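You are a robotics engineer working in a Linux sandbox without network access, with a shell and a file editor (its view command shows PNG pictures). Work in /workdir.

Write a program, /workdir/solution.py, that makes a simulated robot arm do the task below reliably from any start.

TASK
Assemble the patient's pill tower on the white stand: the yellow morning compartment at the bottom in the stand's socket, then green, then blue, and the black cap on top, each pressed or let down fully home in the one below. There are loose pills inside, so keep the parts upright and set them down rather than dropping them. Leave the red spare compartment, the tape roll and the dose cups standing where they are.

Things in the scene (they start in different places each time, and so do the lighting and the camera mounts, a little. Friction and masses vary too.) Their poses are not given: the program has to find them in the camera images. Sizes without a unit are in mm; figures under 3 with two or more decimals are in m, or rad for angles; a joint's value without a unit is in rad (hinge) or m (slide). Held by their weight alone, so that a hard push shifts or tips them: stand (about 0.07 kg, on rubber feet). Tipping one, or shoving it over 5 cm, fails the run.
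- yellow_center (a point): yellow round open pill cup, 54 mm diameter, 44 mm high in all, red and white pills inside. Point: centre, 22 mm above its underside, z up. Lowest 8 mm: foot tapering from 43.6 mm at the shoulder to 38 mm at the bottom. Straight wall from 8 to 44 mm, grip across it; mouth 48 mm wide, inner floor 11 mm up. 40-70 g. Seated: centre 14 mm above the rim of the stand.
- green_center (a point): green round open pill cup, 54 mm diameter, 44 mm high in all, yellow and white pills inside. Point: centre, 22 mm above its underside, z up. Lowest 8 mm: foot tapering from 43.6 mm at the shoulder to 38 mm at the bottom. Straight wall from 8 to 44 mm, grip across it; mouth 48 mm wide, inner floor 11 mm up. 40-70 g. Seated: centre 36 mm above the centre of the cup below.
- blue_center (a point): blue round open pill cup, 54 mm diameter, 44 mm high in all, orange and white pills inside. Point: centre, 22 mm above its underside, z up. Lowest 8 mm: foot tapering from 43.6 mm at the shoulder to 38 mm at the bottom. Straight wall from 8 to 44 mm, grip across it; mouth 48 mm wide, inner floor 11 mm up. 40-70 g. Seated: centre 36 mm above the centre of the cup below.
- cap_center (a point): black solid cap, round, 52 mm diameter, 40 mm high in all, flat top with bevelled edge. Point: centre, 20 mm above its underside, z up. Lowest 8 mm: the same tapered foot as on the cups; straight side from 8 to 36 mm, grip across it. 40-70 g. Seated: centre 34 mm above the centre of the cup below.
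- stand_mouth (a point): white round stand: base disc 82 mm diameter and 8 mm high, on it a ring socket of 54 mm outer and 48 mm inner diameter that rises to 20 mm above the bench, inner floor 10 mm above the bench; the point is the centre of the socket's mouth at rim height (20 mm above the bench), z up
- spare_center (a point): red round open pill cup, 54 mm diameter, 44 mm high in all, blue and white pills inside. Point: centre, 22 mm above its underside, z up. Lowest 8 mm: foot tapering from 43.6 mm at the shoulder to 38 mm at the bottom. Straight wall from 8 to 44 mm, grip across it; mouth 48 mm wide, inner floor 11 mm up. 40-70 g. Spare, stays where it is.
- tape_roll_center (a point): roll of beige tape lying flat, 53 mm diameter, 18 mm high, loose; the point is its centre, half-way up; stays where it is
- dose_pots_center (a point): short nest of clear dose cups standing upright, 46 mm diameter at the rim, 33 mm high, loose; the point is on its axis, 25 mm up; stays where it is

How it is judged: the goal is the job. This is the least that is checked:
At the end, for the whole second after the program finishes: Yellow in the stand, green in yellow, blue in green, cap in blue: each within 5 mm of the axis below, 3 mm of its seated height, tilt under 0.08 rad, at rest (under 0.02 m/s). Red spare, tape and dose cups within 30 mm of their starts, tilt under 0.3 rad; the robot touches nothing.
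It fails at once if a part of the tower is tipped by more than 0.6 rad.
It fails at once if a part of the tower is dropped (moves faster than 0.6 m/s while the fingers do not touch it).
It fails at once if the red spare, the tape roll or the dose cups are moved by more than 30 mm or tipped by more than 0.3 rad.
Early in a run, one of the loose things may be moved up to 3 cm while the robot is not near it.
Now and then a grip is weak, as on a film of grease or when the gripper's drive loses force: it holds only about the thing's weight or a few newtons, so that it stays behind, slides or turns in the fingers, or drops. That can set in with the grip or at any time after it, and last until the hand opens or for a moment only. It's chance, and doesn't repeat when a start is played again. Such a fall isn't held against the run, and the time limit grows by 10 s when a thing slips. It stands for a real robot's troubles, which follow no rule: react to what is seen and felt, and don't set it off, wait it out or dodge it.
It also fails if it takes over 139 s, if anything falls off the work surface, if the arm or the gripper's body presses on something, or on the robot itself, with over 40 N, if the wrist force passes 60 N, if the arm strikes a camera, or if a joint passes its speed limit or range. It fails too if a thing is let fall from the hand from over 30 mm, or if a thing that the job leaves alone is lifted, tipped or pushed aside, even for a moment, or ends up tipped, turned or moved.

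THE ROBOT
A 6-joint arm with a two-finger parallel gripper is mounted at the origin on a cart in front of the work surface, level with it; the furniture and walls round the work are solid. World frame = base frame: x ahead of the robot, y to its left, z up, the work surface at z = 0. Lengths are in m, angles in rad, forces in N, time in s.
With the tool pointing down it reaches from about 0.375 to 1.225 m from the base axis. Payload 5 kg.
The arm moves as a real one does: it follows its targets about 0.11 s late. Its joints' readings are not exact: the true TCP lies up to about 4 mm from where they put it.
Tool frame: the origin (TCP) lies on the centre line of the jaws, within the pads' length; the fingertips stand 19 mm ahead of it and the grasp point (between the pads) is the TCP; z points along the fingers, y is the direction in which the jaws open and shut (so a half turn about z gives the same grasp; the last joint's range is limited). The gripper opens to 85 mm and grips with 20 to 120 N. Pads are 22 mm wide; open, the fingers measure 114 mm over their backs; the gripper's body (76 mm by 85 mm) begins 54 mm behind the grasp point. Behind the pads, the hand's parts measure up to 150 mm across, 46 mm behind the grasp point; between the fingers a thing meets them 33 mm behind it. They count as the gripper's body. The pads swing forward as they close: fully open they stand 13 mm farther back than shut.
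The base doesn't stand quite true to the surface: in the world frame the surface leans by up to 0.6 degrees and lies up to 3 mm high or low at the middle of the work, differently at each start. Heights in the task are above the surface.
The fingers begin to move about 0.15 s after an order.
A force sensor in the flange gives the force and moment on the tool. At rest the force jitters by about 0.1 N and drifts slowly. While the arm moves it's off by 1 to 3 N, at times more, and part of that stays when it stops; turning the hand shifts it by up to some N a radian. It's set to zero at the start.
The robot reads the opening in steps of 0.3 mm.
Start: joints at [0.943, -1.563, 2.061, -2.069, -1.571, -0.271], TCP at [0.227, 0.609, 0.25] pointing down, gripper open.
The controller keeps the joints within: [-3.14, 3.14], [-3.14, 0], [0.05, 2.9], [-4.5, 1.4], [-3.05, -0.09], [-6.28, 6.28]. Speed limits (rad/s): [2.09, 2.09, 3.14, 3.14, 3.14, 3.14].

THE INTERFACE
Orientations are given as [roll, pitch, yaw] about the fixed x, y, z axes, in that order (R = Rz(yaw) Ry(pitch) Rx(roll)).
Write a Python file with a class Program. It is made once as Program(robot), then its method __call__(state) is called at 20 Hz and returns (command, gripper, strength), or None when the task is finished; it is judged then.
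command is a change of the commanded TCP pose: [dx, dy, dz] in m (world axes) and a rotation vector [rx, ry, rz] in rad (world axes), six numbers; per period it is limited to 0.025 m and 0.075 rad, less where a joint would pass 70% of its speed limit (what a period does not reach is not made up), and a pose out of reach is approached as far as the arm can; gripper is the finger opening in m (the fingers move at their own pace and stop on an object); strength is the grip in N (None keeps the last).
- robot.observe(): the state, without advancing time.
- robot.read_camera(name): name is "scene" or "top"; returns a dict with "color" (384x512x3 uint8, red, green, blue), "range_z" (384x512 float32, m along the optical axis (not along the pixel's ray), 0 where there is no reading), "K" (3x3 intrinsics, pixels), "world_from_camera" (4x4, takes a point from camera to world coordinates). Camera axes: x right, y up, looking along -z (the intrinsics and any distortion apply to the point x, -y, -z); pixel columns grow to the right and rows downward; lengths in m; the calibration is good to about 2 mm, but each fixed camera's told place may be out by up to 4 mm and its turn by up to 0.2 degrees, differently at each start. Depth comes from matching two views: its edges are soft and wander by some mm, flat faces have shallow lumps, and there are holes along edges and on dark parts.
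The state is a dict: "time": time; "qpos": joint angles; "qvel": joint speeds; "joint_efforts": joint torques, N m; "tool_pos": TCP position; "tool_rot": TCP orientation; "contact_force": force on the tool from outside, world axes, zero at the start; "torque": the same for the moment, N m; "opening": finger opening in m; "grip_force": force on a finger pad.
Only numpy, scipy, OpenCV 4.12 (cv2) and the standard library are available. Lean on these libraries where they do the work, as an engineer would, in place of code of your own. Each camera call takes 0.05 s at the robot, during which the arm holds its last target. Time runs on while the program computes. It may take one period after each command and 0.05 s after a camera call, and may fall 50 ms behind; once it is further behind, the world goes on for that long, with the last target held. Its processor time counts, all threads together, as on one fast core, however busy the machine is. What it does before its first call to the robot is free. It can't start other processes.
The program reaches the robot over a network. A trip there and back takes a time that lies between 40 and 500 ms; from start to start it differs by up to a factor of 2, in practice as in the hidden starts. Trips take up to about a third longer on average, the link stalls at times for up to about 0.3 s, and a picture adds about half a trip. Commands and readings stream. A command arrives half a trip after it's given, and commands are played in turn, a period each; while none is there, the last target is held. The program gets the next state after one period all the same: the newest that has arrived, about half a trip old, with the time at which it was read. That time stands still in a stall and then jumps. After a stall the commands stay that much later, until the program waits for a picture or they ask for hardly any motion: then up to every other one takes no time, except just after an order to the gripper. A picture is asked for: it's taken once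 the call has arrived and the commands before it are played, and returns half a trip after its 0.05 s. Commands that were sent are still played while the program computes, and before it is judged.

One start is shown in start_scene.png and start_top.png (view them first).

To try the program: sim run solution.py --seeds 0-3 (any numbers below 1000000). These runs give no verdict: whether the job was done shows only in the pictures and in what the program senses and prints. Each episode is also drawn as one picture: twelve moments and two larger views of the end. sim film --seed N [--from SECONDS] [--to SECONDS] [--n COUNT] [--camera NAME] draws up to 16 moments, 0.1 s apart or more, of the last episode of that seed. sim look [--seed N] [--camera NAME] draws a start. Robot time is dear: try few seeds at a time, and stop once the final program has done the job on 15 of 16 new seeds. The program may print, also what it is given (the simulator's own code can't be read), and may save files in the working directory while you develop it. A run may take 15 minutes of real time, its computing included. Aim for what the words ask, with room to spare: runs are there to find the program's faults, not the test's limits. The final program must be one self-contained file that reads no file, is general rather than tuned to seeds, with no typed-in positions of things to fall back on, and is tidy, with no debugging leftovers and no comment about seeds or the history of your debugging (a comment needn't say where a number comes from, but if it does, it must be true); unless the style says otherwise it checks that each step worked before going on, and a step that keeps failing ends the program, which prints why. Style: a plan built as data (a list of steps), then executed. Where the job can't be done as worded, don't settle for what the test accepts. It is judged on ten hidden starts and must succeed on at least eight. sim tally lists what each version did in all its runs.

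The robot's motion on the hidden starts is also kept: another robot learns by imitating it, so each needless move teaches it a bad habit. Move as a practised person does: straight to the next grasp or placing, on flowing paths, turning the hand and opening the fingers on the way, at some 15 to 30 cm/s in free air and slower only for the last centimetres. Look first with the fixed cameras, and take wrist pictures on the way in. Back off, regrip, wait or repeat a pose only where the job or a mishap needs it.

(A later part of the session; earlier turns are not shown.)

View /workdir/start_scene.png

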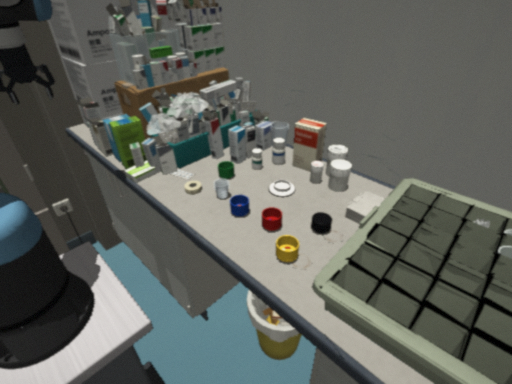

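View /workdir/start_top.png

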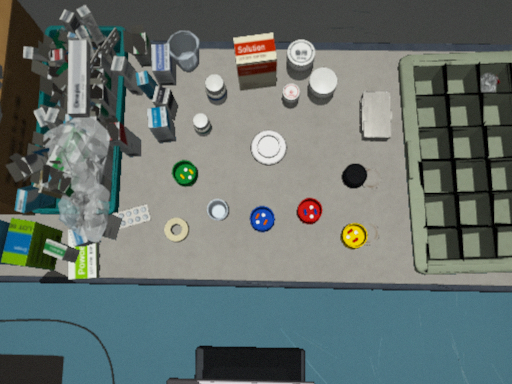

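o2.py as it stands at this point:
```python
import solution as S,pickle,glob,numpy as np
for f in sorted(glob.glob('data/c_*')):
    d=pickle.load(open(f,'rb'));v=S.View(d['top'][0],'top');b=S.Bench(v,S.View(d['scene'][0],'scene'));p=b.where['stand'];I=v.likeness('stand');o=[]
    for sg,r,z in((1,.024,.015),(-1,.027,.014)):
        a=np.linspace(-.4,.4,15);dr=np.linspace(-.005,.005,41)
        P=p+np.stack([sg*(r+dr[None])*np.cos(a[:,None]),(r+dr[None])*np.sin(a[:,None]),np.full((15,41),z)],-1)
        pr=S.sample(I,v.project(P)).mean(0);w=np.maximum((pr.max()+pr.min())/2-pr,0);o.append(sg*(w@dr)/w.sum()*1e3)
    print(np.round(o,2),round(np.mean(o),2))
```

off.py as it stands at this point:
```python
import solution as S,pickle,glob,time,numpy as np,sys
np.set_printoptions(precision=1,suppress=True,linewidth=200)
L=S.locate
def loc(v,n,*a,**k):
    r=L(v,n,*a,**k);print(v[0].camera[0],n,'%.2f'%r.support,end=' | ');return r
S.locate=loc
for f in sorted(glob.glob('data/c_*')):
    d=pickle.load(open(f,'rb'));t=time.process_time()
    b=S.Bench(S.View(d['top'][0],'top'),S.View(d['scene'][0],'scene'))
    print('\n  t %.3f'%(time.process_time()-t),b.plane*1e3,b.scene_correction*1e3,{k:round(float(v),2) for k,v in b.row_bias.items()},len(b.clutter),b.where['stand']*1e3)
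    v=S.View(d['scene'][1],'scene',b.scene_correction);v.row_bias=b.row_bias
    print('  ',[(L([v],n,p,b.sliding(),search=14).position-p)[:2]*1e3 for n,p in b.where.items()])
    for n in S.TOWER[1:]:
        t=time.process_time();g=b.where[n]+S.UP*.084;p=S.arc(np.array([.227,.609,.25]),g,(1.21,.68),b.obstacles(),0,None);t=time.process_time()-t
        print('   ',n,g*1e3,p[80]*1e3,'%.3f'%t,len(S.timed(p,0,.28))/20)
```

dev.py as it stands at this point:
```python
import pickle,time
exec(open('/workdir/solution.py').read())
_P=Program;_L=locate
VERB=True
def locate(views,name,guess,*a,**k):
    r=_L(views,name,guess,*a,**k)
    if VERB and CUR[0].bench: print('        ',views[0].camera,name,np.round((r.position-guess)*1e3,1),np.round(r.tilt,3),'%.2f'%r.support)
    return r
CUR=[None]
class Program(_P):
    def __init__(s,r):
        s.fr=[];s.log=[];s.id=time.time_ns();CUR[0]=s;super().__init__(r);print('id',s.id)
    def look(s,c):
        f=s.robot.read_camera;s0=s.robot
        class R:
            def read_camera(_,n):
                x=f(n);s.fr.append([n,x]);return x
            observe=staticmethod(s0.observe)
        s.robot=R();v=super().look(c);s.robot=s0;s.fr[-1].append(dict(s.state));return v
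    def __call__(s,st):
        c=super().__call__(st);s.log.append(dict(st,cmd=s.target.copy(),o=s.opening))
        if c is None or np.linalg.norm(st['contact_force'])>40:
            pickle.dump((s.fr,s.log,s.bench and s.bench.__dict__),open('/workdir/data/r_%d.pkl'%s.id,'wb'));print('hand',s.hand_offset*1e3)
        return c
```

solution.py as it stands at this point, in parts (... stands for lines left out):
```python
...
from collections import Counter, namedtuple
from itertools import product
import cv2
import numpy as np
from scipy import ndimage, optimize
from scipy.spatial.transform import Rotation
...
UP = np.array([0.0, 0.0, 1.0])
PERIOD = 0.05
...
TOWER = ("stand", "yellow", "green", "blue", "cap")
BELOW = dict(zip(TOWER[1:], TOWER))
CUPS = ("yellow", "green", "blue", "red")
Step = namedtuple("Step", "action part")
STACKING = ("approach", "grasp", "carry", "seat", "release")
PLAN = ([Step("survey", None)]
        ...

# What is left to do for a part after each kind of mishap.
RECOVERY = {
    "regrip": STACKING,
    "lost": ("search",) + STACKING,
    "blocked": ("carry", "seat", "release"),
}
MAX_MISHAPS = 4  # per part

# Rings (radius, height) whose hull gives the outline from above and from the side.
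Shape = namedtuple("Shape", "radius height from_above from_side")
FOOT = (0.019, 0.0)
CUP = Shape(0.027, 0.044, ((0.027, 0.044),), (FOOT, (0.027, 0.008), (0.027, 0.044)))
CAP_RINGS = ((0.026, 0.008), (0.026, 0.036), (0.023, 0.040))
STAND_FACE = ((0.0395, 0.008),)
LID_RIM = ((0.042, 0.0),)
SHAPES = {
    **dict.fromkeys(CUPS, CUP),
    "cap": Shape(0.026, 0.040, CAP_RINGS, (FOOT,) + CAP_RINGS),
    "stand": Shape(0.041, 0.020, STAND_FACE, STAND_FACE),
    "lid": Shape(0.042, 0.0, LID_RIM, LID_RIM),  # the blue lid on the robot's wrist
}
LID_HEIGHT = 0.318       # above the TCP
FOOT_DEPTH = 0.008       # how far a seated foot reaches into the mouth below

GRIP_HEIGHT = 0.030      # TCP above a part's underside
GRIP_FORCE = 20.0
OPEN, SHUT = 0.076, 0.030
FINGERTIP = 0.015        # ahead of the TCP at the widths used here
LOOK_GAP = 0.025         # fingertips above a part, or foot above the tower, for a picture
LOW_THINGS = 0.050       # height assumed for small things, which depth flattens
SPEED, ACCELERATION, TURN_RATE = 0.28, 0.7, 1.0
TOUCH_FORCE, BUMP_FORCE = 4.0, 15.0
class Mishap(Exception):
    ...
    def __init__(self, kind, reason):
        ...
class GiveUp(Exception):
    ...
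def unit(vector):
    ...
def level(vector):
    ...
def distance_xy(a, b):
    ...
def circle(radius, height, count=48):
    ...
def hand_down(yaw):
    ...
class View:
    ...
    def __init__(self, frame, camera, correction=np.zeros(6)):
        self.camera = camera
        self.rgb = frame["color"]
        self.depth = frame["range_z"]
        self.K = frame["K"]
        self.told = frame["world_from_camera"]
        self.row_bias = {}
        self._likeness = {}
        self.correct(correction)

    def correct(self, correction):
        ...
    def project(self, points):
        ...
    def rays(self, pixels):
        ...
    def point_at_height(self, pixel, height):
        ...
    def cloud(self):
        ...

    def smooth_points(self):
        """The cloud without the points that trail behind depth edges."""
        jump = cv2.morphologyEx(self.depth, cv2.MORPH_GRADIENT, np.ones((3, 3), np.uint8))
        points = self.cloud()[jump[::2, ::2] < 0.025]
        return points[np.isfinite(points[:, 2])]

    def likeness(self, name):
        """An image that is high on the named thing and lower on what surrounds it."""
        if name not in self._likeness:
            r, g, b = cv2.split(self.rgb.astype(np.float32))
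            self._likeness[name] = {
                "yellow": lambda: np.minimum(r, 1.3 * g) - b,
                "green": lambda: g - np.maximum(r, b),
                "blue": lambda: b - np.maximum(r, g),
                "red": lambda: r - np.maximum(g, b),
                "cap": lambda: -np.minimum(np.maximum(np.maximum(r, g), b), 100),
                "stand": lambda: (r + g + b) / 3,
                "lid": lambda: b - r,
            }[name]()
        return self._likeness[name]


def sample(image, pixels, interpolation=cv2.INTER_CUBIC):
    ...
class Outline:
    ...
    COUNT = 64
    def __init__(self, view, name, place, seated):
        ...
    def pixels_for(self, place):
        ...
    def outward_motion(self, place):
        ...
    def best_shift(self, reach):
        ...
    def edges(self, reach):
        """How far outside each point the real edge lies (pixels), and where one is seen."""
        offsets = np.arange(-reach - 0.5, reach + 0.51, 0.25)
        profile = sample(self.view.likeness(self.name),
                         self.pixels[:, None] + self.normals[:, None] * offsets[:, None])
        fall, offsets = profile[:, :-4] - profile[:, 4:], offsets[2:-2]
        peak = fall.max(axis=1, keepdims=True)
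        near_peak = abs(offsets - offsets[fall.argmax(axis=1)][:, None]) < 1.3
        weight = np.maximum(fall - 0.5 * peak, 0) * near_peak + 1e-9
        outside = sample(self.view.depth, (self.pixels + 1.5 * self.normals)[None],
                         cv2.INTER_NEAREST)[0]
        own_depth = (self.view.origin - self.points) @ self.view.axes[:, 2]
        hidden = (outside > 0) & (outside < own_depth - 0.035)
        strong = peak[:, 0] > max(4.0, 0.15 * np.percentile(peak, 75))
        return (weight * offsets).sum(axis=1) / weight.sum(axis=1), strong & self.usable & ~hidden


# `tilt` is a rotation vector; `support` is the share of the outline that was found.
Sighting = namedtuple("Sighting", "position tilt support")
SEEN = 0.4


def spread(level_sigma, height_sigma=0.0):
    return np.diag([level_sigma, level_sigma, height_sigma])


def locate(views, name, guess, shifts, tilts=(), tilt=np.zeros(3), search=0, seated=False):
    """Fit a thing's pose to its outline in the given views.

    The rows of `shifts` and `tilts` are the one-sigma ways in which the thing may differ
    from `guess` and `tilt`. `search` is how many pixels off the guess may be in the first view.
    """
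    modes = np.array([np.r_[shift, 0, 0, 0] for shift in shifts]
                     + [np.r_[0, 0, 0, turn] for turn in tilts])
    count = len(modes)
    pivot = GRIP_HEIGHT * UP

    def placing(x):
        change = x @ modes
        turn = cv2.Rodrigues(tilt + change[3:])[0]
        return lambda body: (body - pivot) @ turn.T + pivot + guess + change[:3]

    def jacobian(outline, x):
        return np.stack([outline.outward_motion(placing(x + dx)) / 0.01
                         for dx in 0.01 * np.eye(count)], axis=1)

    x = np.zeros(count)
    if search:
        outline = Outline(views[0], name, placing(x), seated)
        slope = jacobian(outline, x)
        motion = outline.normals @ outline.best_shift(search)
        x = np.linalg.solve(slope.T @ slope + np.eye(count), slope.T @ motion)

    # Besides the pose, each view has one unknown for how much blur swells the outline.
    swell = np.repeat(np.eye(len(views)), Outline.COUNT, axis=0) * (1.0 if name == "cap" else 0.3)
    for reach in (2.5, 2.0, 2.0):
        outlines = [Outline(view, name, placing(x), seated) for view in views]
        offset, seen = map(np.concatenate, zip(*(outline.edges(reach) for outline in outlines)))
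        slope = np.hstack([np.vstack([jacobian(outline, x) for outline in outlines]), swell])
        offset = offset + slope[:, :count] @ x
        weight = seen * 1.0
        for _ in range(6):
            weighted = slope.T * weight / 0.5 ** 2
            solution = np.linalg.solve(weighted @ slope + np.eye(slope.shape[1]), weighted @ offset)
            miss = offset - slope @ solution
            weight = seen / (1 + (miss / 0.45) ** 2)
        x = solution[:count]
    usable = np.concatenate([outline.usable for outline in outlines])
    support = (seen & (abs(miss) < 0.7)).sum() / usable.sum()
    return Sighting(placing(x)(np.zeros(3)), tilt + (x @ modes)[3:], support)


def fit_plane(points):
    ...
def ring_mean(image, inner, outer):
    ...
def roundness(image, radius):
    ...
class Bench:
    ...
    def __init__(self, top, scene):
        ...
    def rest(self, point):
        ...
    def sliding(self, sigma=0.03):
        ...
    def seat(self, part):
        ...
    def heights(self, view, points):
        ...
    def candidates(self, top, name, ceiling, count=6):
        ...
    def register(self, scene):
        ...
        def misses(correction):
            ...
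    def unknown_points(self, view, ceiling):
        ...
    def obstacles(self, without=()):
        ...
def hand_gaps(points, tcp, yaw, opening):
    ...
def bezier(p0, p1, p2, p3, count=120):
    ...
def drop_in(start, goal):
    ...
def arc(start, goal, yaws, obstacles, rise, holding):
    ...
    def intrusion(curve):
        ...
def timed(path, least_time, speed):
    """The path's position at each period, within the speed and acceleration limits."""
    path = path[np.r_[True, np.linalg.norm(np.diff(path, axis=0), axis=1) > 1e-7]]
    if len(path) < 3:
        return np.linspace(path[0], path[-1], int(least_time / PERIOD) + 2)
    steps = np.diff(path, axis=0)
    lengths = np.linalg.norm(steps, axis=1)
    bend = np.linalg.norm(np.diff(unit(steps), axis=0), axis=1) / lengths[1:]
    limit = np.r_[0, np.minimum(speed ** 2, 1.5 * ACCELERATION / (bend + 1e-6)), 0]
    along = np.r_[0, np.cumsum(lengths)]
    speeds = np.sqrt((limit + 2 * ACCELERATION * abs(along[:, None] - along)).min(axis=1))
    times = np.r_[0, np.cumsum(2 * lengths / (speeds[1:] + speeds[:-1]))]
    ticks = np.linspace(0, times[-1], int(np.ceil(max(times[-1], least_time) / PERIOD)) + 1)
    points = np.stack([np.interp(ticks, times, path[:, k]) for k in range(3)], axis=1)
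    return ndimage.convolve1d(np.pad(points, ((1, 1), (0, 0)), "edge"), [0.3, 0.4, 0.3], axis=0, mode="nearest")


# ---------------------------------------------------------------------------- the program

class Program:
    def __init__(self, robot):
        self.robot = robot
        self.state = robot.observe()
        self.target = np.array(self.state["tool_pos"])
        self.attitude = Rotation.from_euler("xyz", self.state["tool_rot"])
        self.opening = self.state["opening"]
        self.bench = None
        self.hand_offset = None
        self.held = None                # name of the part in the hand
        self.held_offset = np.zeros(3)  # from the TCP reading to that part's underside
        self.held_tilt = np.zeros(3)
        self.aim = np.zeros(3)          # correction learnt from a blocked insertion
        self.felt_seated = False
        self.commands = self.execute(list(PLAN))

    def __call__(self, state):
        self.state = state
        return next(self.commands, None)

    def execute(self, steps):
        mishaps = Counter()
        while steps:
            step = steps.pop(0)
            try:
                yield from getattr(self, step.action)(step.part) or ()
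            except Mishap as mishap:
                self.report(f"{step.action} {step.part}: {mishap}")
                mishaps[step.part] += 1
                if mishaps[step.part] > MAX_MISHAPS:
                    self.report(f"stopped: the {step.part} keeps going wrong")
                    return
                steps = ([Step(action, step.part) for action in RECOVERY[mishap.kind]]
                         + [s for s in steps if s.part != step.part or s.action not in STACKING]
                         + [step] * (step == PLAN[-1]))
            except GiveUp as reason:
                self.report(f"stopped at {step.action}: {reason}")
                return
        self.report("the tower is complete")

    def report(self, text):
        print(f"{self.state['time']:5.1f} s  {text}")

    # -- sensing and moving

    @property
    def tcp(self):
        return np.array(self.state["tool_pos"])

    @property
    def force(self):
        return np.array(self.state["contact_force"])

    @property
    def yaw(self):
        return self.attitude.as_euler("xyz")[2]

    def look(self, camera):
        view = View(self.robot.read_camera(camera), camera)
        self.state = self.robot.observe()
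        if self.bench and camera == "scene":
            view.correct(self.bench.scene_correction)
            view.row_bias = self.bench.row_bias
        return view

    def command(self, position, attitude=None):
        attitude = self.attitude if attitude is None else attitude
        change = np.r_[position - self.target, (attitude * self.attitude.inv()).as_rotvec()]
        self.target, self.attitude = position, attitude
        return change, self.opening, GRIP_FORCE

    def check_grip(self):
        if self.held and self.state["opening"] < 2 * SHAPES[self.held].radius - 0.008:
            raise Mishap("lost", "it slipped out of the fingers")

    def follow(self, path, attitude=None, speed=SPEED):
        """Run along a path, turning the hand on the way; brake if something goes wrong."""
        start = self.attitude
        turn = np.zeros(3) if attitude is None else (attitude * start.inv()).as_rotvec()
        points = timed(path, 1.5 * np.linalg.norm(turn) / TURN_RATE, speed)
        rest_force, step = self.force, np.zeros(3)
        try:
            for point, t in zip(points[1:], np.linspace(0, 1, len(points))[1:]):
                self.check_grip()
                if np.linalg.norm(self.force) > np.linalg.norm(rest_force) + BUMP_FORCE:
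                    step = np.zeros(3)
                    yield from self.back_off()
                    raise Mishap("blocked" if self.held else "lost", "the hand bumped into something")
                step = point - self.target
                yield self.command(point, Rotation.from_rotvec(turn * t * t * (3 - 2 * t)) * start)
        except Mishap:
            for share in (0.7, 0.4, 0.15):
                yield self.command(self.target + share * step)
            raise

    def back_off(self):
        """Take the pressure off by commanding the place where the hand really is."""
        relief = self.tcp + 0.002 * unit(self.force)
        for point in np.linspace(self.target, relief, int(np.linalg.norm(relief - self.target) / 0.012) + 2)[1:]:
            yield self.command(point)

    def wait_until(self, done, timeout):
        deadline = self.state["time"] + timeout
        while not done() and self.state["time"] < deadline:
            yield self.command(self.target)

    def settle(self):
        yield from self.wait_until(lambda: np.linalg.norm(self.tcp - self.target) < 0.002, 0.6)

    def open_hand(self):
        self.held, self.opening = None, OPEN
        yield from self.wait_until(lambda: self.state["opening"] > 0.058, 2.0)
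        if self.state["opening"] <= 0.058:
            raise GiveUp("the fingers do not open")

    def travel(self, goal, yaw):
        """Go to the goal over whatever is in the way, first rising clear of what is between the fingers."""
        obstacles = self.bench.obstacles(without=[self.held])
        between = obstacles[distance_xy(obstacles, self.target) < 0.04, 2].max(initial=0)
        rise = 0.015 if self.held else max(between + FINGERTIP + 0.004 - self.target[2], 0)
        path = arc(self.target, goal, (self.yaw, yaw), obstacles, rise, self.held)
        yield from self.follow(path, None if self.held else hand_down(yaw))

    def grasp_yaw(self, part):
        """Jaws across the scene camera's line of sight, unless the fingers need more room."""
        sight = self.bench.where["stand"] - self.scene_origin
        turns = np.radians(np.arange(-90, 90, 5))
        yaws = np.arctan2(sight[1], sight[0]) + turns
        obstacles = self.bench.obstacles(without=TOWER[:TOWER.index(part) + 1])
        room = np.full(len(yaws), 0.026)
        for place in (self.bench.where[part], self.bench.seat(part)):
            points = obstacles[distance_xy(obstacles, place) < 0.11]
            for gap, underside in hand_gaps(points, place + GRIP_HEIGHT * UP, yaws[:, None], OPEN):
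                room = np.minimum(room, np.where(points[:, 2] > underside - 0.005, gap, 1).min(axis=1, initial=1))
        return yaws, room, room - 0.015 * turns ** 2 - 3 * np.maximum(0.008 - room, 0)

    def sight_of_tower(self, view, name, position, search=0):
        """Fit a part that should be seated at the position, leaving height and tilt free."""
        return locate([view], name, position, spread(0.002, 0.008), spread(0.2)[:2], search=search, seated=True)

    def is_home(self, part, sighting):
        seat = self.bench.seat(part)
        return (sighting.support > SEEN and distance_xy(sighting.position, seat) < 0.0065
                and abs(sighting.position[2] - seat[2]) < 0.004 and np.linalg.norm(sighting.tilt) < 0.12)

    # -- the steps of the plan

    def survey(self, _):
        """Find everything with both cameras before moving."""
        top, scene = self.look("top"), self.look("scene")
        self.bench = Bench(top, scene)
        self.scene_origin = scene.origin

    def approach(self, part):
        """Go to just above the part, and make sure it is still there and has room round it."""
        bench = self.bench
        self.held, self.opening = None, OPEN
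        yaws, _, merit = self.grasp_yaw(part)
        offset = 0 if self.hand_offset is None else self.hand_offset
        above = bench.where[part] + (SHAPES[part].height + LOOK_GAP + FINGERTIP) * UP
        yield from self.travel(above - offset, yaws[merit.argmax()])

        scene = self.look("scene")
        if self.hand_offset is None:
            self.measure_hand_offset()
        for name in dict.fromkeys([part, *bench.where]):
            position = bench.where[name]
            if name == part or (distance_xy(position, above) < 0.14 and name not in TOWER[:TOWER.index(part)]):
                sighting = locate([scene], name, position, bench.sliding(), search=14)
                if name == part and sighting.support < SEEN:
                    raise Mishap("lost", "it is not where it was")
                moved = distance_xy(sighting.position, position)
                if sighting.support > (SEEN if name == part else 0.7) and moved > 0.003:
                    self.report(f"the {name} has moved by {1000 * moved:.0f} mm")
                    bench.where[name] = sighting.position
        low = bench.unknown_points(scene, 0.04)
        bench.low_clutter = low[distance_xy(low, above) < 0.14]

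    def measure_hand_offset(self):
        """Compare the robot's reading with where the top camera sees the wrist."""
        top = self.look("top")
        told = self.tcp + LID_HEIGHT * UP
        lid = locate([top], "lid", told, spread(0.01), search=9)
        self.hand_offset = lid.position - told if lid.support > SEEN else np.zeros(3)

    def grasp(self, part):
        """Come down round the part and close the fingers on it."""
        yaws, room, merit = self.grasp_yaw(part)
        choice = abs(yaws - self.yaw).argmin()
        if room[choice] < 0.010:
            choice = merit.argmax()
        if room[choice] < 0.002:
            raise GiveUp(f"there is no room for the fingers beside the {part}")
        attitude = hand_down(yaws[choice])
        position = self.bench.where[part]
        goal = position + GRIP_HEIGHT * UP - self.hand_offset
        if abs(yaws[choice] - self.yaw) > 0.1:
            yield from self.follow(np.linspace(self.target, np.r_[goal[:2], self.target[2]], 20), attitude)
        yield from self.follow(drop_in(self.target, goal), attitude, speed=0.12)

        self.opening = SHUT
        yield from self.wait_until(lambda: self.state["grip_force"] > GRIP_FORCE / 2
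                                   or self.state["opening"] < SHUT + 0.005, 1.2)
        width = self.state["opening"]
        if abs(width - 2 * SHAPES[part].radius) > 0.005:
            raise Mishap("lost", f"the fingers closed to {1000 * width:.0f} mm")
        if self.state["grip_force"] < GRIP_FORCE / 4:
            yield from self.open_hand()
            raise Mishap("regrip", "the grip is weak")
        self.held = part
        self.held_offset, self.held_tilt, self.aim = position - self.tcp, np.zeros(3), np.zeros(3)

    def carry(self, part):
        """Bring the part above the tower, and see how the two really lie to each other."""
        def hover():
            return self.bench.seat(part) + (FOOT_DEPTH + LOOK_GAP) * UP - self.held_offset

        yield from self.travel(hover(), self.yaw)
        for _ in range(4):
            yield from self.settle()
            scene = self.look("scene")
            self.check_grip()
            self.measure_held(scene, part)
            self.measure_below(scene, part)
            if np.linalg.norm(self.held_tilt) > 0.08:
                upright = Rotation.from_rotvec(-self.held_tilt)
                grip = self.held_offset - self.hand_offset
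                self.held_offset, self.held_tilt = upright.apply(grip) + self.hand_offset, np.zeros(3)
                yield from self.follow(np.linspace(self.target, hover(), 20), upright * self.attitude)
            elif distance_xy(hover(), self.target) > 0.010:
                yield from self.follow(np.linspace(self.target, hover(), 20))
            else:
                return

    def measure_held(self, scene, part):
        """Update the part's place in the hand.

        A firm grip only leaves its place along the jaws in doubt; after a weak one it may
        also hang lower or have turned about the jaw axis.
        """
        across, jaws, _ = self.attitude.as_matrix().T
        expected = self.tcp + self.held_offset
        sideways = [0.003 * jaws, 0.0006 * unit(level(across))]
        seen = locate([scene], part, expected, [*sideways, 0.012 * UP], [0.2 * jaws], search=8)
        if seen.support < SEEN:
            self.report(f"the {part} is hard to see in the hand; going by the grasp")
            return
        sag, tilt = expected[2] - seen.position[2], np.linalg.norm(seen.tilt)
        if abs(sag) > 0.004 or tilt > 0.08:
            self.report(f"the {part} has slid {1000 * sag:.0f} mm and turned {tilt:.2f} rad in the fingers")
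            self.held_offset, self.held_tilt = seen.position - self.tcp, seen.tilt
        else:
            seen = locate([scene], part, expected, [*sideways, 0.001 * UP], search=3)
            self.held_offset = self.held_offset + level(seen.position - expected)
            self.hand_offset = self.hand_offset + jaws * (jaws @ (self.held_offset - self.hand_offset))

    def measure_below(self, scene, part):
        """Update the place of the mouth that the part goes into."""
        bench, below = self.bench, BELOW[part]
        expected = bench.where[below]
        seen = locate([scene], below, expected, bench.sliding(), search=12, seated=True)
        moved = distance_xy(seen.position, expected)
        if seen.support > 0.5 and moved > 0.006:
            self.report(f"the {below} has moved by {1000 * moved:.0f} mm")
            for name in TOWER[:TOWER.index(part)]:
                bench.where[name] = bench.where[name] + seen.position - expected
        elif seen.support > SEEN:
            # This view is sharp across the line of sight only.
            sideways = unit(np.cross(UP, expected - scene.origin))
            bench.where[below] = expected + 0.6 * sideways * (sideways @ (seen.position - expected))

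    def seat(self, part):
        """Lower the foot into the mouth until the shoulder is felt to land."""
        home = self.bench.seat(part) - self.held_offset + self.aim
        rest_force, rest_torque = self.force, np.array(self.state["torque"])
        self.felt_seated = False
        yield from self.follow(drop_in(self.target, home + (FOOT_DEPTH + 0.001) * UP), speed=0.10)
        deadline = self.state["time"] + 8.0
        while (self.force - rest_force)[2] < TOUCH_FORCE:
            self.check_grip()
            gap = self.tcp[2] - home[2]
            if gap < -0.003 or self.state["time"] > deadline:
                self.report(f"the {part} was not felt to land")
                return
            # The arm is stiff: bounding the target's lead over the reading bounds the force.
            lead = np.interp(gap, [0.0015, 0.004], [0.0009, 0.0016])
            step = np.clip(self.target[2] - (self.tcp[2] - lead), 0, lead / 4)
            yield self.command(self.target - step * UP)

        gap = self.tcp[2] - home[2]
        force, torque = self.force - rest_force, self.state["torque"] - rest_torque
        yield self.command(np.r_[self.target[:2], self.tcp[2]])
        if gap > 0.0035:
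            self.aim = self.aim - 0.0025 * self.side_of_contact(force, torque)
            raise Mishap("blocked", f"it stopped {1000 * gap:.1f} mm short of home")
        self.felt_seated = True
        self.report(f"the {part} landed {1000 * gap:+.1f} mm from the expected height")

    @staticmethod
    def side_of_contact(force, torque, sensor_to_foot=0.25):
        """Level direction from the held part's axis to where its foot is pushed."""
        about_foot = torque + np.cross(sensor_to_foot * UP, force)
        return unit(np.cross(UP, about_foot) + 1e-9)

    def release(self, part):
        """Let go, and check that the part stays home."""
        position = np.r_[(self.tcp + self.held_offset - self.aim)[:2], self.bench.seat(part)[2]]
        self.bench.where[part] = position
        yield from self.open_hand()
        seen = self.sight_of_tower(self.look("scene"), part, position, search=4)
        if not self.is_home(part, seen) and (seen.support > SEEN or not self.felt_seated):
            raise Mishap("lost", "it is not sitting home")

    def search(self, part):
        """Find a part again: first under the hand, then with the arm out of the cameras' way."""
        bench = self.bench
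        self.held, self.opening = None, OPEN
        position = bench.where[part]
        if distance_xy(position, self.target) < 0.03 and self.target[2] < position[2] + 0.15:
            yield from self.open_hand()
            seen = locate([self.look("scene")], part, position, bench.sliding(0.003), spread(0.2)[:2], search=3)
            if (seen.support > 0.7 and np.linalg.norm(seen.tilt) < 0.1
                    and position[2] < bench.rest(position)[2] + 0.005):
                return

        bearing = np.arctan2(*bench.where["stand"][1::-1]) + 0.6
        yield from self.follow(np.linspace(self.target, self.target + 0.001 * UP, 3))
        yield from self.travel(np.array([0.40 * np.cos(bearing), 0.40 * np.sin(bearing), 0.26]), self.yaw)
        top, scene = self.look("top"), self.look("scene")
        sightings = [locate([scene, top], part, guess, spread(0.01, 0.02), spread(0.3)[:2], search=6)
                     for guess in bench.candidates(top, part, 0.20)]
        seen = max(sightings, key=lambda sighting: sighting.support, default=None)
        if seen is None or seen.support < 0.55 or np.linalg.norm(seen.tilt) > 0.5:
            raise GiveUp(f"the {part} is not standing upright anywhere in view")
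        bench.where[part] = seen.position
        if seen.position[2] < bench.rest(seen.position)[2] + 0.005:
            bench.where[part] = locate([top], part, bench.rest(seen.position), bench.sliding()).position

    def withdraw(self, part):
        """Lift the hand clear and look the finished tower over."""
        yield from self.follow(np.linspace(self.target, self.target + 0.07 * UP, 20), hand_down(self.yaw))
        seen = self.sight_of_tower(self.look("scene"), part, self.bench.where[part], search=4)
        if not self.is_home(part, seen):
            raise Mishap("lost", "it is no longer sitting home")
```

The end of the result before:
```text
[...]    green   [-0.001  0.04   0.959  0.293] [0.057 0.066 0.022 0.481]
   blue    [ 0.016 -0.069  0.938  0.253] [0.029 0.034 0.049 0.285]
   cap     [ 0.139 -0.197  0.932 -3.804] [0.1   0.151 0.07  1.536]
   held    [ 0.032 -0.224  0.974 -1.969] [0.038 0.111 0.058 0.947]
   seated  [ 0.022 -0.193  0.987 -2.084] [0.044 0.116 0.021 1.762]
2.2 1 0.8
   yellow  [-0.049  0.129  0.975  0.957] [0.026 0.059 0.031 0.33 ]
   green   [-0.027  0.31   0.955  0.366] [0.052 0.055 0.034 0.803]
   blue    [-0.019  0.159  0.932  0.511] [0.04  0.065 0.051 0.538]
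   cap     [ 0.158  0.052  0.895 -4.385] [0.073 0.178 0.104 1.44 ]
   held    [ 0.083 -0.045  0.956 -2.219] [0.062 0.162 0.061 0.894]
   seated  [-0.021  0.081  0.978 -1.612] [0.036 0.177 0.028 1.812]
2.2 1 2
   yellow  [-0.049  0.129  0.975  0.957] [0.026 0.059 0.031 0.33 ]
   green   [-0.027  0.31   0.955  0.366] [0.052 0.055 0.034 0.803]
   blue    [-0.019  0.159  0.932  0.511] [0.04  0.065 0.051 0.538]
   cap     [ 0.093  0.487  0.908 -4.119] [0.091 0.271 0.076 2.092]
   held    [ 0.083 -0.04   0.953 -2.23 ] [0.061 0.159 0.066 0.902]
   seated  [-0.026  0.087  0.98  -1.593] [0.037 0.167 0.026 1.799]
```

```bash
cd /workdir; python3 - <<'E'
s=open('solution.py').read()
def rep(a,b):
    global s
    assert s.count(a)==1,(s.count(a),a);s=s.replace(a,b)
def between(a,b,new):
    global s
    i=s.index(a);j=s.index(b,i) if b else len(s);s=s[:i]+new+s[j:]
between('PLAN = (','MAX_MISHAPS','''

def plan_from(part, actions=STACKING):
    """The given actions for one part, then everything that comes after that part."""
    later = TOWER[TOWER.index(part) + 1:]
    return ([Step(action, part) for action in actions]
            + [Step(action, name) for name in later for action in STACKING]
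            + [Step("withdraw", TOWER[-1])])


PLAN = [Step("survey", None)] + plan_from(TOWER[1])

# How to go on with a part after each kind of mishap. A search makes its own plan.
RECOVERY = {
    "weak": ("grasp", "carry", "seat", "release"),
    "blocked": ("carry", "seat", "release"),
    "lost": ("search",),
}
''')
rep("STAND_FACE = ((0.0395, 0.008),)","STAND_FACE = ((0.0395, 0.0055),)  # where the bright face of the base disc ends")
rep("LID_HEIGHT = 0.318       # above the TCP\n","LID_FROM_TCP = np.array([-0.0057, 0.0013, 0.318])  # in axes that turn with the first joint\n")
rep('''        self.row_bias = {}
''','''        self.row_bias = {}
        self.fingers = None  # (middle of the jaws, hand axes, half opening) while they hold a part
''')
rep('''    def likeness(self''','''    def behind_fingers(self, points):
        if self.fingers is None:
            return np.zeros(len(points), bool)
        middle, axes, half = self.fingers
        rays = points[:, None] + unit(self.origin - points)[:, None] * np.arange(0, 0.07, 0.003)[:, None]
        across, along, ahead = np.moveaxis((rays - middle) @ axes, -1, 0)
        return ((abs(across) < 0.014) & (abs(abs(along) - half - 0.008) < 0.0075)
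                & (ahead < FINGERTIP + 0.004)).any(axis=1)

    def likeness(self''')
rep('''        hidden = (outside > 0) & (outside < own_depth - 0.035)
''','''        hidden = (outside > 0) & (outside < own_depth - 0.035) | self.view.behind_fingers(self.points)
''')
rep('''    # Besides the pose, each view has one unknown for how much blur swells the outline.
    swell = np.repeat(np.eye(len(views)), Outline.COUNT, axis=0) * (1.0 if name == "cap" else 0.3)
''','''    # Blur makes dark things look smaller; each view has one unknown for by how much.
    swell = np.repeat(np.eye(len(views)), Outline.COUNT, axis=0) * (0.5 if name == "cap" else 0.2)
    shrink = np.repeat([SHRINK[view.camera].get(name, 0) for view in views], Outline.COUNT)
''')
rep("offset = offset + slope[:, :count] @ x","offset = offset + shrink + slope[:, :count] @ x")
rep("SEEN = 0.4\n",'SEEN = 0.4\nSHRINK = {"scene": {**dict.fromkeys(CUPS, 0.25), "cap": 0.9}, "top": {"cap": 0.35}}  # pixels\n')
rep('''        self.aim = np.zeros(3)          # correction learnt from a blocked insertion
''','''        self.aim = np.zeros(3)          # correction learnt from a blocked insertion
        self.scene_origin = None
''')
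between("    def execute(","    def report(",'''    def execute(self, steps):
        """Run the steps in turn; a step may return a new plan for the rest of the job."""
        mishaps = Counter()
        while steps:
            step = steps.pop(0)
            try:
                new_plan = yield from getattr(self, step.action)(step.part) or ()
                steps = steps if new_plan is None else new_plan
            except Mishap as mishap:
                self.report(f"{step.action} {step.part}: {mishap}")
                mishaps[step.part] += 1
                if mishaps[step.part] > MAX_MISHAPS:
                    self.report(f"stopped: the {step.part} keeps going wrong")
                    return
                steps = plan_from(step.part, RECOVERY[mishap.kind])
            except GiveUp as reason:
                self.report(f"stopped at {step.action}: {reason}")
                return
        self.report("the tower is complete")

''')
between("    def sight_of_tower(","    # -- the steps",'''    def seen_home(self, part, views, max_tilt=0.12):
        """Whether the pictures show the part fully home; if so, note where it sits."""
        seat = self.bench.seat(part)
        seen = locate(views, part, seat, spread(0.002, 0.008), spread(0.2)[:2], search=4, seated=True)
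        home = (seen.support > SEEN and distance_xy(seen.position, seat) < 0.006
                and abs(seen.position[2] - seat[2]) < 0.0045 and np.linalg.norm(seen.tilt) < max_tilt)
        if home and (len(views) > 1 or distance_xy(self.bench.where[part], seat) > 0.006):
            self.bench.where[part] = np.r_[seen.position[:2], seat[2]]
        return home

    def track(self, name, scene, top=None, least_support=0.7):
        """Look for a thing near where it was, note if it has moved, and tell if it was seen."""
        bench, position = self.bench, self.bench.where[name]
        seen = locate([scene], name, position, bench.sliding(), search=14)
        if seen.support < least_support:
            return False
        moved = distance_xy(seen.position, position)
        if moved > 0.003:
            from_above = top and locate([top], name, seen.position, bench.sliding(), search=2)
            bench.where[name] = (from_above if top and from_above.support > SEEN else seen).position
            self.report(f"the {name} has moved by {1000 * distance_xy(bench.where[name], position):.0f} mm")
        return True

''')
between('''        scene = self.look("scene")
        if self.hand_offset is None''',"    def grasp(self",'''        scene, top = self.look("scene"), None
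        if self.hand_offset is None:
            top = self.look("top")
            self.measure_hand_offset(top)
        if not self.track(part, scene, top, least_support=0.5):
            raise Mishap("lost", "it is not where it was")
        for name in TOWER[TOWER.index(part) + 1:] + ("red",):
            if name in bench.where:
                self.track(name, scene, top)
        if BELOW[part] == "stand":
            self.track("stand", scene, top)
        low = bench.unknown_points(scene, 0.04)
        bench.low_clutter = low[distance_xy(low, above) < 0.14]

    def measure_hand_offset(self, top):
        """Compare the robot's reading with where the top camera sees the wrist."""
        told = self.tcp + Rotation.from_rotvec(self.state["qpos"][0] * UP).apply(LID_FROM_TCP)
        lid = locate([top], "lid", told, spread(0.01), search=9)
        if lid.support < SEEN:
            self.report("the wrist is hard to see; going by the cameras' told places")
        self.hand_offset = lid.position - told if lid.support >= SEEN else np.zeros(3)

''')
rep('raise Mishap("regrip", "the grip is weak")','raise Mishap("weak", "the grip is weak")')
rep('''        self.held_offset, self.held_tilt, self.aim = position - self.tcp, np.zeros(3), np.zeros(3)
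''','''        self.held_tilt, self.aim = np.zeros(3), np.zeros(3)
        self.held_offset = position - self.tcp
''')
rep("if np.linalg.norm(self.held_tilt) > 0.08:","if np.linalg.norm(self.held_tilt) > 0.12:")
between("        sideways = [0.003","    def measure_below",'''        sideways = [0.002 * jaws, 0.0006 * unit(level(across))]
        middle = self.tcp + self.hand_offset
        middle = middle + jaws * (jaws @ (expected - middle))
        scene.fingers = (middle, self.attitude.as_matrix(), SHAPES[part].radius)
        seen = locate([scene], part, expected, [*sideways, 0.012 * UP], [0.2 * jaws], search=9)
        sag, tilt = expected[2] - seen.position[2], np.linalg.norm(seen.tilt)
        if seen.support < SEEN:
            self.report(f"the {part} is hard to see in the hand; going by the grasp")
        elif abs(sag) > 0.0045 or tilt > 0.16:
            self.report(f"the {part} has slid {1000 * sag:.0f} mm and turned {tilt:.2f} rad in the fingers")
            self.held_offset, self.held_tilt, self.aim = seen.position - self.tcp, seen.tilt, np.zeros(3)
        else:
            seen = locate([scene], part, expected, [*sideways, 0.0015 * UP], search=3)
            self.held_offset = self.held_offset + level(seen.position - expected)
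            self.hand_offset = self.hand_offset + 0.5 * jaws * (jaws @ (self.held_offset - self.hand_offset))
        scene.fingers = None

''')
rep("moved > 0.006:\n            self.report(f\"the {below}","moved > 0.004:\n            self.report(f\"the {below}")
rep("if gap < -0.003 or","if gap < -0.0045 or")
between("        if gap > 0.0035:","    @staticmethod",'''        # With most of the foot inside the mouth, the taper does the rest once the fingers open.
        if gap > (FOOT_DEPTH if self.aim.any() else 0.005):
            self.aim = self.aim - 0.003 * self.side_of_contact(force, torque)
            raise Mishap("blocked", f"it stopped {1000 * gap:.1f} mm short of home")
        self.felt_seated = gap < 0.003
        self.report(f"the {part} landed {1000 * gap:+.1f} mm from the expected height")

''')
between("    def release(",None,'''    def release(self, part):
        """Let go, and check that the part stays home."""
        self.bench.where[part] = np.r_[(self.tcp + self.held_offset)[:2], self.bench.seat(part)[2]]
        yield from self.open_hand()
        if not self.seen_home(part, [self.look("scene")], 0.25 if self.felt_seated else 0.12):
            raise Mishap("lost", "it does not seem to sit home")

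    def withdraw(self, part):
        """Lift the hand clear, and check that the tower still stands."""
        yield from self.follow(np.linspace(self.target, self.target + 0.07 * UP, 20), hand_down(self.yaw))
        if not self.seen_home(part, [self.look("scene")], 0.25):
            raise Mishap("lost", "it no longer sits home")

    def search(self, part):
        """Find out where a lost part is, and plan the rest of the job from there."""
        bench = self.bench
        just_dropped = self.held
        yield from self.open_hand()
        if just_dropped:
            yield from self.wait_until(lambda: False, 0.3)
            scene = self.look("scene")
            if self.seen_home(part, [scene]):
                self.report(f"the {part} has fallen home")
                return plan_from(part, ())
            position = bench.where[part]
            seen = locate([scene], part, position, bench.sliding(0.01), spread(0.1)[:2], search=5)
            if seen.support > 0.7 and np.linalg.norm(seen.tilt) < 0.15:
                self.report(f"the {part} has stayed behind")
                return plan_from(part)

        bearing = np.arctan2(bench.where["stand"][1], bench.where["stand"][0]) + 0.6
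        yield from self.travel(np.array([0.40 * np.cos(bearing), 0.40 * np.sin(bearing), 0.26]), self.yaw)
        return self.take_stock(self.look("scene"), self.look("top"), part)

    def take_stock(self, scene, top, part):
        """See how much of the tower stands and where the other parts are; return the plan."""
        bench = self.bench
        self.track("stand", scene, top)
        loose = list(TOWER[1:])
        while loose and self.seen_home(loose[0], *(([scene, top],) if loose[0] == part else ([scene], 0.25))):
            loose.pop(0)
        for name in loose:
            sightings = (locate([top, scene], name, guess, spread(0.01, 0.02), spread(0.3)[:2], search=6)
                         for guess in bench.candidates(top, name, 0.20))
            seen = next((s for s in sightings if s.support > 0.6 and np.linalg.norm(s.tilt) < 0.5), None)
            if seen is None:
                raise GiveUp(f"the {name} is not standing upright anywhere in view")
            if seen.position[2] < bench.rest(seen.position)[2] + 0.005:
                seen = locate([top], name, bench.rest(seen.position), bench.sliding())
            bench.where[name] = seen.position
        return plan_from(loose[0]) if loose else []
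''')
open('solution.py','w').write(s)
E
python3 o2.py; python3 off.py | grep '  t '; sed -i "s/        c=super().__call__(st);/        c=super().__call__(st)\n        if s.held and not getattr(s,'h0',None):print('         width',round(st['opening']*1e3,1),'yaw',round(np.degrees(s.yaw)))\n        s.h0=s.held;/" dev.py; sed -i "s/    if VERB and CUR\[0\].bench:/    if VERB and CUR[0].bench and not(k.get('search')==14 and r.support>.7 and np.linalg.norm(r.position-guess)<.0015):/" dev.py; sim run dev.py --seeds 0,2,3,4
```

```text
[-0.05  0.28] 0.12
[0.36 0.46] 0.41
[0.11 0.31] 0.21
[0.37 0.57] 0.47
[0.71 0.89] 0.8
[0.31 0.87] 0.59
[0.31 0.05] 0.18
[0.28 0.58] 0.43
  t 0.165 [-5.3  1.1  1.9] [-3.7  5.8 -1.1 -0.4 -0.1  0.2] {'stand': 0.33, 'yellow': -0.06, 'green': 0.07, 'blue': -0.06, 'cap': 0.6, 'red': -0.0} 4439 [619.2 -38.1  -1.4]
  t 0.157 [10.5 -0.5 -7. ] [-0.4 -2.9  1.  -0.3 -0.9 -0.4] {'stand': 0.26, 'yellow': -0.05, 'green': 0.0, 'blue': 0.05, 'cap': 0.78, 'red': -0.06} 4465 [670.6 -87.4   0.1]
  t 0.152 [ 4.2  8.1 -1.9] [ 3.9 -1.9  1.2 -0.7 -0.9 -0.8] {'stand': 0.36, 'yellow': -0.08, 'green': 0.04, 'blue': 0.03, 'cap': 0.62, 'red': -0.05} 4466 [659.2 -18.3   0.7]
  t 0.141 [-0.2  6.   3.5] [ 3.2  2.1 -2.2 -1.5 -0.7  0.2] {'stand': 0.42, 'yellow': -0.05, 'green': -0.01, 'blue': 0.04, 'cap': 0.84, 'red': -0.07} 4349 [661.  -52.2   3.1]
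  t 0.149 [-6.4 -2.1  3.6] [-1.4  2.7 -6.   0.9  0.5 -3.2] {'stand': 0.33, 'yellow': -0.04, 'green': -0.09, 'blue': 0.04, 'cap': 0.71, 'red': 0.02} 4455 [644.9 -77.6  -0.3]
  t 0.151 [-0.6  7.3 -1.1] [-0.   2.1 -2.2 -1.6  1.  -0.1] {'stand': 0.52, 'yellow': -0.16, 'green': 0.03, 'blue': 0.0, 'cap': 0.47, 'red': 0.04} 4501 [613.5 -54.8  -1.8]
  t 0.153 [-3.7 -0.1  3.7] [-0.9 -2.6 -2.1 -0.9 -0.2  0. ] {'stand': 0.4, 'yellow': -0.05, 'green': 0.01, 'blue': -0.06, 'cap': 0.48, 'red': 0.04} 4468 [635.6 -64.2   1.3]
  t 0.151 [ 5.1  6.9 -3. ] [ 2.9 -0.2  0.5 -2.3 -0.7  2. ] {'stand': 0.6, 'yellow': 0.02, 'green': 0.03, 'blue': -0.07, 'cap': 1.27, 'red': -0.11} 4421 [ 631.8 -103.    -0.5]
seed 0: ran (44.31 s, 0.22 s of it while the program computed)
  peaks (forces smoothed over 0.04 s; joint_speed as a share of its limit): {'wrist_N': 12.46, 'joint_speed': 0.3}
  printed:
    id 1799221763340491904
             top lid [ 5.  -2.2  0. ] [0. 0. 0.] 0.88
             scene blue [-0.1 -0.  -0. ] [0. 0. 0.] 0.67
             width 52.2 yaw 60
             scene yellow [ 0.7  0.7 -1.4] [ 0.029 -0.017  0.   ] 0.73
             scene yellow [-0.1 -0.1 -1. ] [0. 0. 0.] 0.75
             scene stand [ 7.9 10.3  0.1] [0. 0. 0.] 0.87
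      6.6 s  the stand has moved by 13 mm
             scene yellow [ 0.8  0.5 -1.9] [ 0.025 -0.014  0.   ] 0.75
             scene yellow [ 0.  -0.2 -1.4] [0. 0. 0.] 0.75
             scene stand [-0.7 -0.1 -0. ] [0. 0. 0.] 0.84
      9.6 s  the yellow landed +0.5 mm from the expected height
             scene yellow [ 0.7  1.  -1.2] [ 0.027 -0.029  0.   ] 1.00
             scene blue [-1.2 -0.4 -0. ] [0. 0. 0.] 0.38
             width 54.1 yaw 40
     13.7 s  carry green: it slipped out of the fingers
             scene green [4.  5.8 7. ] [ 0.187 -0.138  0.   ] 0.14
             scene green [13.  -6.3 -0. ] [ 0.024 -0.026  0.   ] 1.00
     14.7 s  the green has stayed behind
             scene green [12.6 -6.4 -0. ] [0. 0. 0.] 1.00
     15.7 s  the green has moved by 14 mm
             scene blue [-1.3 -0.4 -0. ] [0. 0. 0.] 0.38
             width 52.5 yaw 40
             scene green [ 1.9  0.9 -0.7] [ 0.044 -0.052  0.   ] 1.00
             scene green [ 0.3 -0.4 -0.2] [0. 0. 0.] 1.00
             scene yellow [-1.6 -0.7 -0. ] [0. 0. 0.] 0.89
     21.1 s  the green landed +0.6 mm from the expected height
             scene green [1.5 1.6 0.3] [ 0.059 -0.041  0.   ] 1.00
             width 54.4 yaw 35
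             scene blue [ 1.2  1.  -1.9] [ 0.03  -0.042  0.   ] 0.83
             scene blue [-0.1 -0.  -1.5] [0. 0. 0.] 0.83
             scene green [0.8 0.5 0. ] [0. 0. 0.] 0.86
     29.5 s  the blue landed +0.6 mm from the expected height
             scene blue [ 2.5  2.1 -1.5] [ 0.078 -0.063  0.   ] 1.00
             scene red [-0.  -0.8 -0. ] [0. 0. 0.] 0.55
             width 51.4 yaw -5
             scene cap [ 2.4 -1.4  0.5] [-0.007 -0.081  0.   ] 0.47
             scene cap [ 0.1 -2.1  0.9] [0. 0. 0.] 0.45
             scene blue [-2. -2. -0.] [0. 0. 0.] 1.00
     39.7 s  the cap was not felt to land
             scene cap [3.4 1.7 0.4] [ 0.049 -0.117  0.   ] 0.72
     40.3 s  release cap: it does not seem to sit home
             scene stand [1.7 0.6 0. ] [0. 0. 0.] 0.92
             scene yellow [ 1.7  2.3 -0.6] [ 0.075 -0.058  0.   ] 0.59
             scene green [2.3 3.1 2.1] [ 0.12 -0.07  0.  ] 0.56
             scene blue [ 2.   1.8 -0.2] [ 0.074 -0.054  0.   ] 0.72
             scene cap [ 2.  -0.3  0.4] [-0.01  -0.058  0.   ] 0.98
     42.9 s  the tower is complete
    hand [ 4.90653238e+00 -3.18823606e+00  1.21902571e-16]
seed 2: ran (35.81 s, 0.11 s of it while the program computed)
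  peaks (forces smoothed over 0.04 s; joint_speed as a share of its limit): {'wrist_N': 10.85, 'joint_speed': 0.31}
  printed:
    id 1799221763422181332
             top lid [ 4.5 -1.6  0. ] [0. 0. 0.] 0.80
             scene green [ 9.4 26.8  0.3] [0. 0. 0.] 0.72
             top green [0.2 0.5 0. ] [0. 0. 0.] 1.00
      3.9 s  the green has moved by 29 mm
             scene red [0.3 0.7 0. ] [0. 0. 0.] 0.28
             width 53.9 yaw 42
             scene yellow [-0.4 -1.4  0.8] [-0.028  0.031 -0.   ] 1.00
             scene yellow [ 0.5 -0.5  0.4] [0. 0. 0.] 0.98
             scene stand [-1.  -2.6 -0. ] [0. 0. 0.] 0.87
      9.1 s  the yellow landed +0.3 mm from the expected height
             scene yellow [1.7 1.5 0. ] [ 0.037 -0.065  0.   ] 1.00
             scene red [1.3 0.5 0. ] [0. 0. 0.] 0.66
             width 52.5 yaw 2
             scene green [ 3.4  0.2 -7.4] [ 0.004 -0.113  0.   ] 0.69
     14.0 s  the green has slid 7 mm and turned 0.11 rad in the fingers
             scene yellow [-1.1  0.3 -0. ] [0. 0. 0.] 0.84
     16.3 s  the green landed -0.1 mm from the expected height
             scene green [ 0.3  2.6 -1.6] [ 0.038 -0.054  0.   ] 0.78
             width 53.3 yaw 42
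             scene blue [ 0.8  0.3 -1.6] [ 0.018 -0.02   0.   ] 0.98
             scene blue [ 0.1 -0.3 -1.2] [0. 0. 0.] 0.97
             scene green [-3.3 -0.3 -0. ] [0. 0. 0.] 0.91
     24.5 s  the blue landed +0.5 mm from the expected height
             scene blue [ 0.8  1.6 -1.4] [ 0.05  -0.028  0.   ] 1.00
             scene red [0. 0. 0.] [0. 0. 0.] 0.00
             width 51.4 yaw 42
             scene cap [-1.6 -1.2  2.6] [-0.045  0.05  -0.   ] 0.84
             scene cap [-0.1  0.3  1.9] [0. 0. 0.] 0.80
             scene blue [-2.5 -1.1 -0. ] [0. 0. 0.] 1.00
     33.1 s  the cap landed -0.1 mm from the expected height
             scene cap [1.7 0.9 0. ] [ 0.046 -0.038  0.   ] 1.00
             scene cap [2.  0.7 0.1] [ 0.044 -0.047  0.   ] 1.00
     34.5 s  the tower is complete
    hand [ 4.64047225e+00 -1.79391975e+00  3.15271694e-17]
seed 3: ran (33.78 s, 0.28 s of it while the program computed)
  peaks (forces smoothed over 0.04 s; joint_speed as a share of its limit): {'wrist_N': 12.28, 'joint_speed': 0.29}
  printed:
    id 1799221763399882641
             top lid [ 2.5 -4.7  0. ] [0. 0. 0.] 0.81
             scene yellow [-0.9 -2.2 -0. ] [0. 0. 0.] 1.00
             width 53.9 yaw 37
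             scene yellow [-1.4 -1.1 -0.1] [-0.036  0.048 -0.   ] 1.00
             scene yellow [-0.  -0.1 -0.6] [0. 0. 0.] 1.00
             scene stand [-0.9 -0.5 -0. ] [0. 0. 0.] 0.95
      9.0 s  the yellow landed -0.3 mm from the expected height
             scene yellow [ 1.2 -0.  -1.4] [ 0.001 -0.031  0.   ] 1.00
             width 54.4 yaw 57
             scene green [ 0.2  0.9 -0.6] [ 0.023 -0.015  0.   ] 0.75
             scene green [-0.4  0.2 -0.3] [0. 0. 0.] 0.75
             scene yellow [-1.6 -1.4 -0. ] [0. 0. 0.] 0.89
     16.1 s  the green landed +0.7 mm from the expected height
             scene green [ 1.6  1.3 -0.1] [ 0.037 -0.049  0.   ] 1.00
             scene cap [1.2 2.8 0. ] [0. 0. 0.] 0.97
     18.4 s  the cap has moved by 3 mm
             width 53.6 yaw 32
             scene blue [ 1.   0.7 -0.3] [ 0.022 -0.034  0.   ] 0.83
             scene blue [ 0.1 -0.1  0.1] [0. 0. 0.] 0.81
             scene green [-0.2  0.1 -0. ] [0. 0. 0.] 0.88
     23.6 s  the blue landed -0.2 mm from the expected height
             scene blue [ 1.6  0.2 -0.8] [ 0.01  -0.038  0.   ] 1.00
             scene cap [-0.6 -2.2 -0. ] [0. 0. 0.] 0.95
             width 51.4 yaw 37
             scene cap [-1.1 -0.8  0.8] [-0.026  0.034 -0.   ] 0.89
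             scene cap [0.  0.  0.4] [0. 0. 0.] 0.89
             scene blue [-0.6 -1.  -0. ] [0. 0. 0.] 0.98
     31.1 s  the cap landed +0.0 mm from the expected height
             scene cap [-1.  -0.1 -0.1] [-0.013  0.025  0.   ] 1.00
             scene cap [-1.1 -0.4 -0.1] [-0.02   0.029  0.   ] 1.00
     32.4 s  the tower is complete
    hand [ 2.15419470e+00 -4.50872710e+00 -4.65078062e-17]
seed 4: ran (33.74 s, 0.17 s of it while the program computed)
  peaks (forces smoothed over 0.04 s; joint_speed as a share of its limit): {'wrist_N': 11.35, 'joint_speed': 0.3}
  printed:
    id 1799221763417608317
             top lid [-2.9 -2.7  0. ] [0. 0. 0.] 0.97
             scene cap [-2.7 -3.5  0. ] [0. 0. 0.] 0.28
             width 53.3 yaw 53
             scene yellow [-1.6 -1.6 -1.1] [-0.06   0.045 -0.   ] 0.77
             scene yellow [-0.2 -0.  -1.6] [0. 0. 0.] 0.77
             scene stand [-1.  -0.8  0. ] [0. 0. 0.] 0.84
      9.1 s  the yellow landed +0.7 mm from the expected height
             scene yellow [-0.3  0.8 -1.4] [0.021 0.008 0.   ] 1.00
             scene blue [-0.2 -0.4  0. ] [0. 0. 0.] 0.62
             scene cap [0. 0. 0.] [0. 0. 0.] 0.00
             scene red [0. 0. 0.] [0. 0. 0.] 0.00
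             width 53.3 yaw 38
             scene green [-1.4 -0.6 -0.6] [-0.031  0.039 -0.   ] 0.98
             scene green [-0.3  0.3 -0.9] [0. 0. 0.] 0.86
             scene yellow [-1.6 -0.7  0. ] [0. 0. 0.] 0.86
     16.6 s  the green landed +0.8 mm from the expected height
             scene green [ 3.1  1.5 -0.8] [ 0.047 -0.085  0.   ] 1.00
             scene cap [-0.3  0.5  0. ] [0. 0. 0.] 0.47
             width 53.6 yaw 38
             scene blue [-0.5 -0.  -0.8] [-0.008  0.011 -0.   ] 1.00
             scene blue [-0.2  0.2 -0.8] [0. 0. 0.] 1.00
             scene green [-0.5 -0.4  0. ] [0. 0. 0.] 0.84
     23.5 s  the blue landed +0.7 mm from the expected height
             scene blue [ 0.2 -0.3 -0.6] [-0.003  0.003  0.   ] 1.00
             width 51.4 yaw 38
             scene cap [-0.9 -0.8 -0.2] [-0.026  0.032 -0.   ] 0.78
             scene cap [ 0.1 -0.2 -0.5] [0. 0. 0.] 0.81
             scene blue [-0.6 -0.7  0. ] [0. 0. 0.] 0.95
     31.1 s  the cap landed +0.5 mm from the expected height
             scene cap [-1.2 -1.4  0.1] [-0.054  0.031  0.   ] 1.00
             scene cap [-1.1 -1.4  0.2] [-0.054  0.028  0.   ] 1.00
     32.4 s  the tower is complete
    hand [-3.30517507e+00 -2.25675250e+00 -6.92732196e-17]
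seed 0 drawn, picture: /workdir/pics/film_21_0.png
seed 2 drawn, picture: /workdir/pics/film_21_2.png
seed 3 drawn, picture: /workdir/pics/film_21_3.png
seed 4 drawn, picture: /workdir/pics/film_21_4.png
4 run
```

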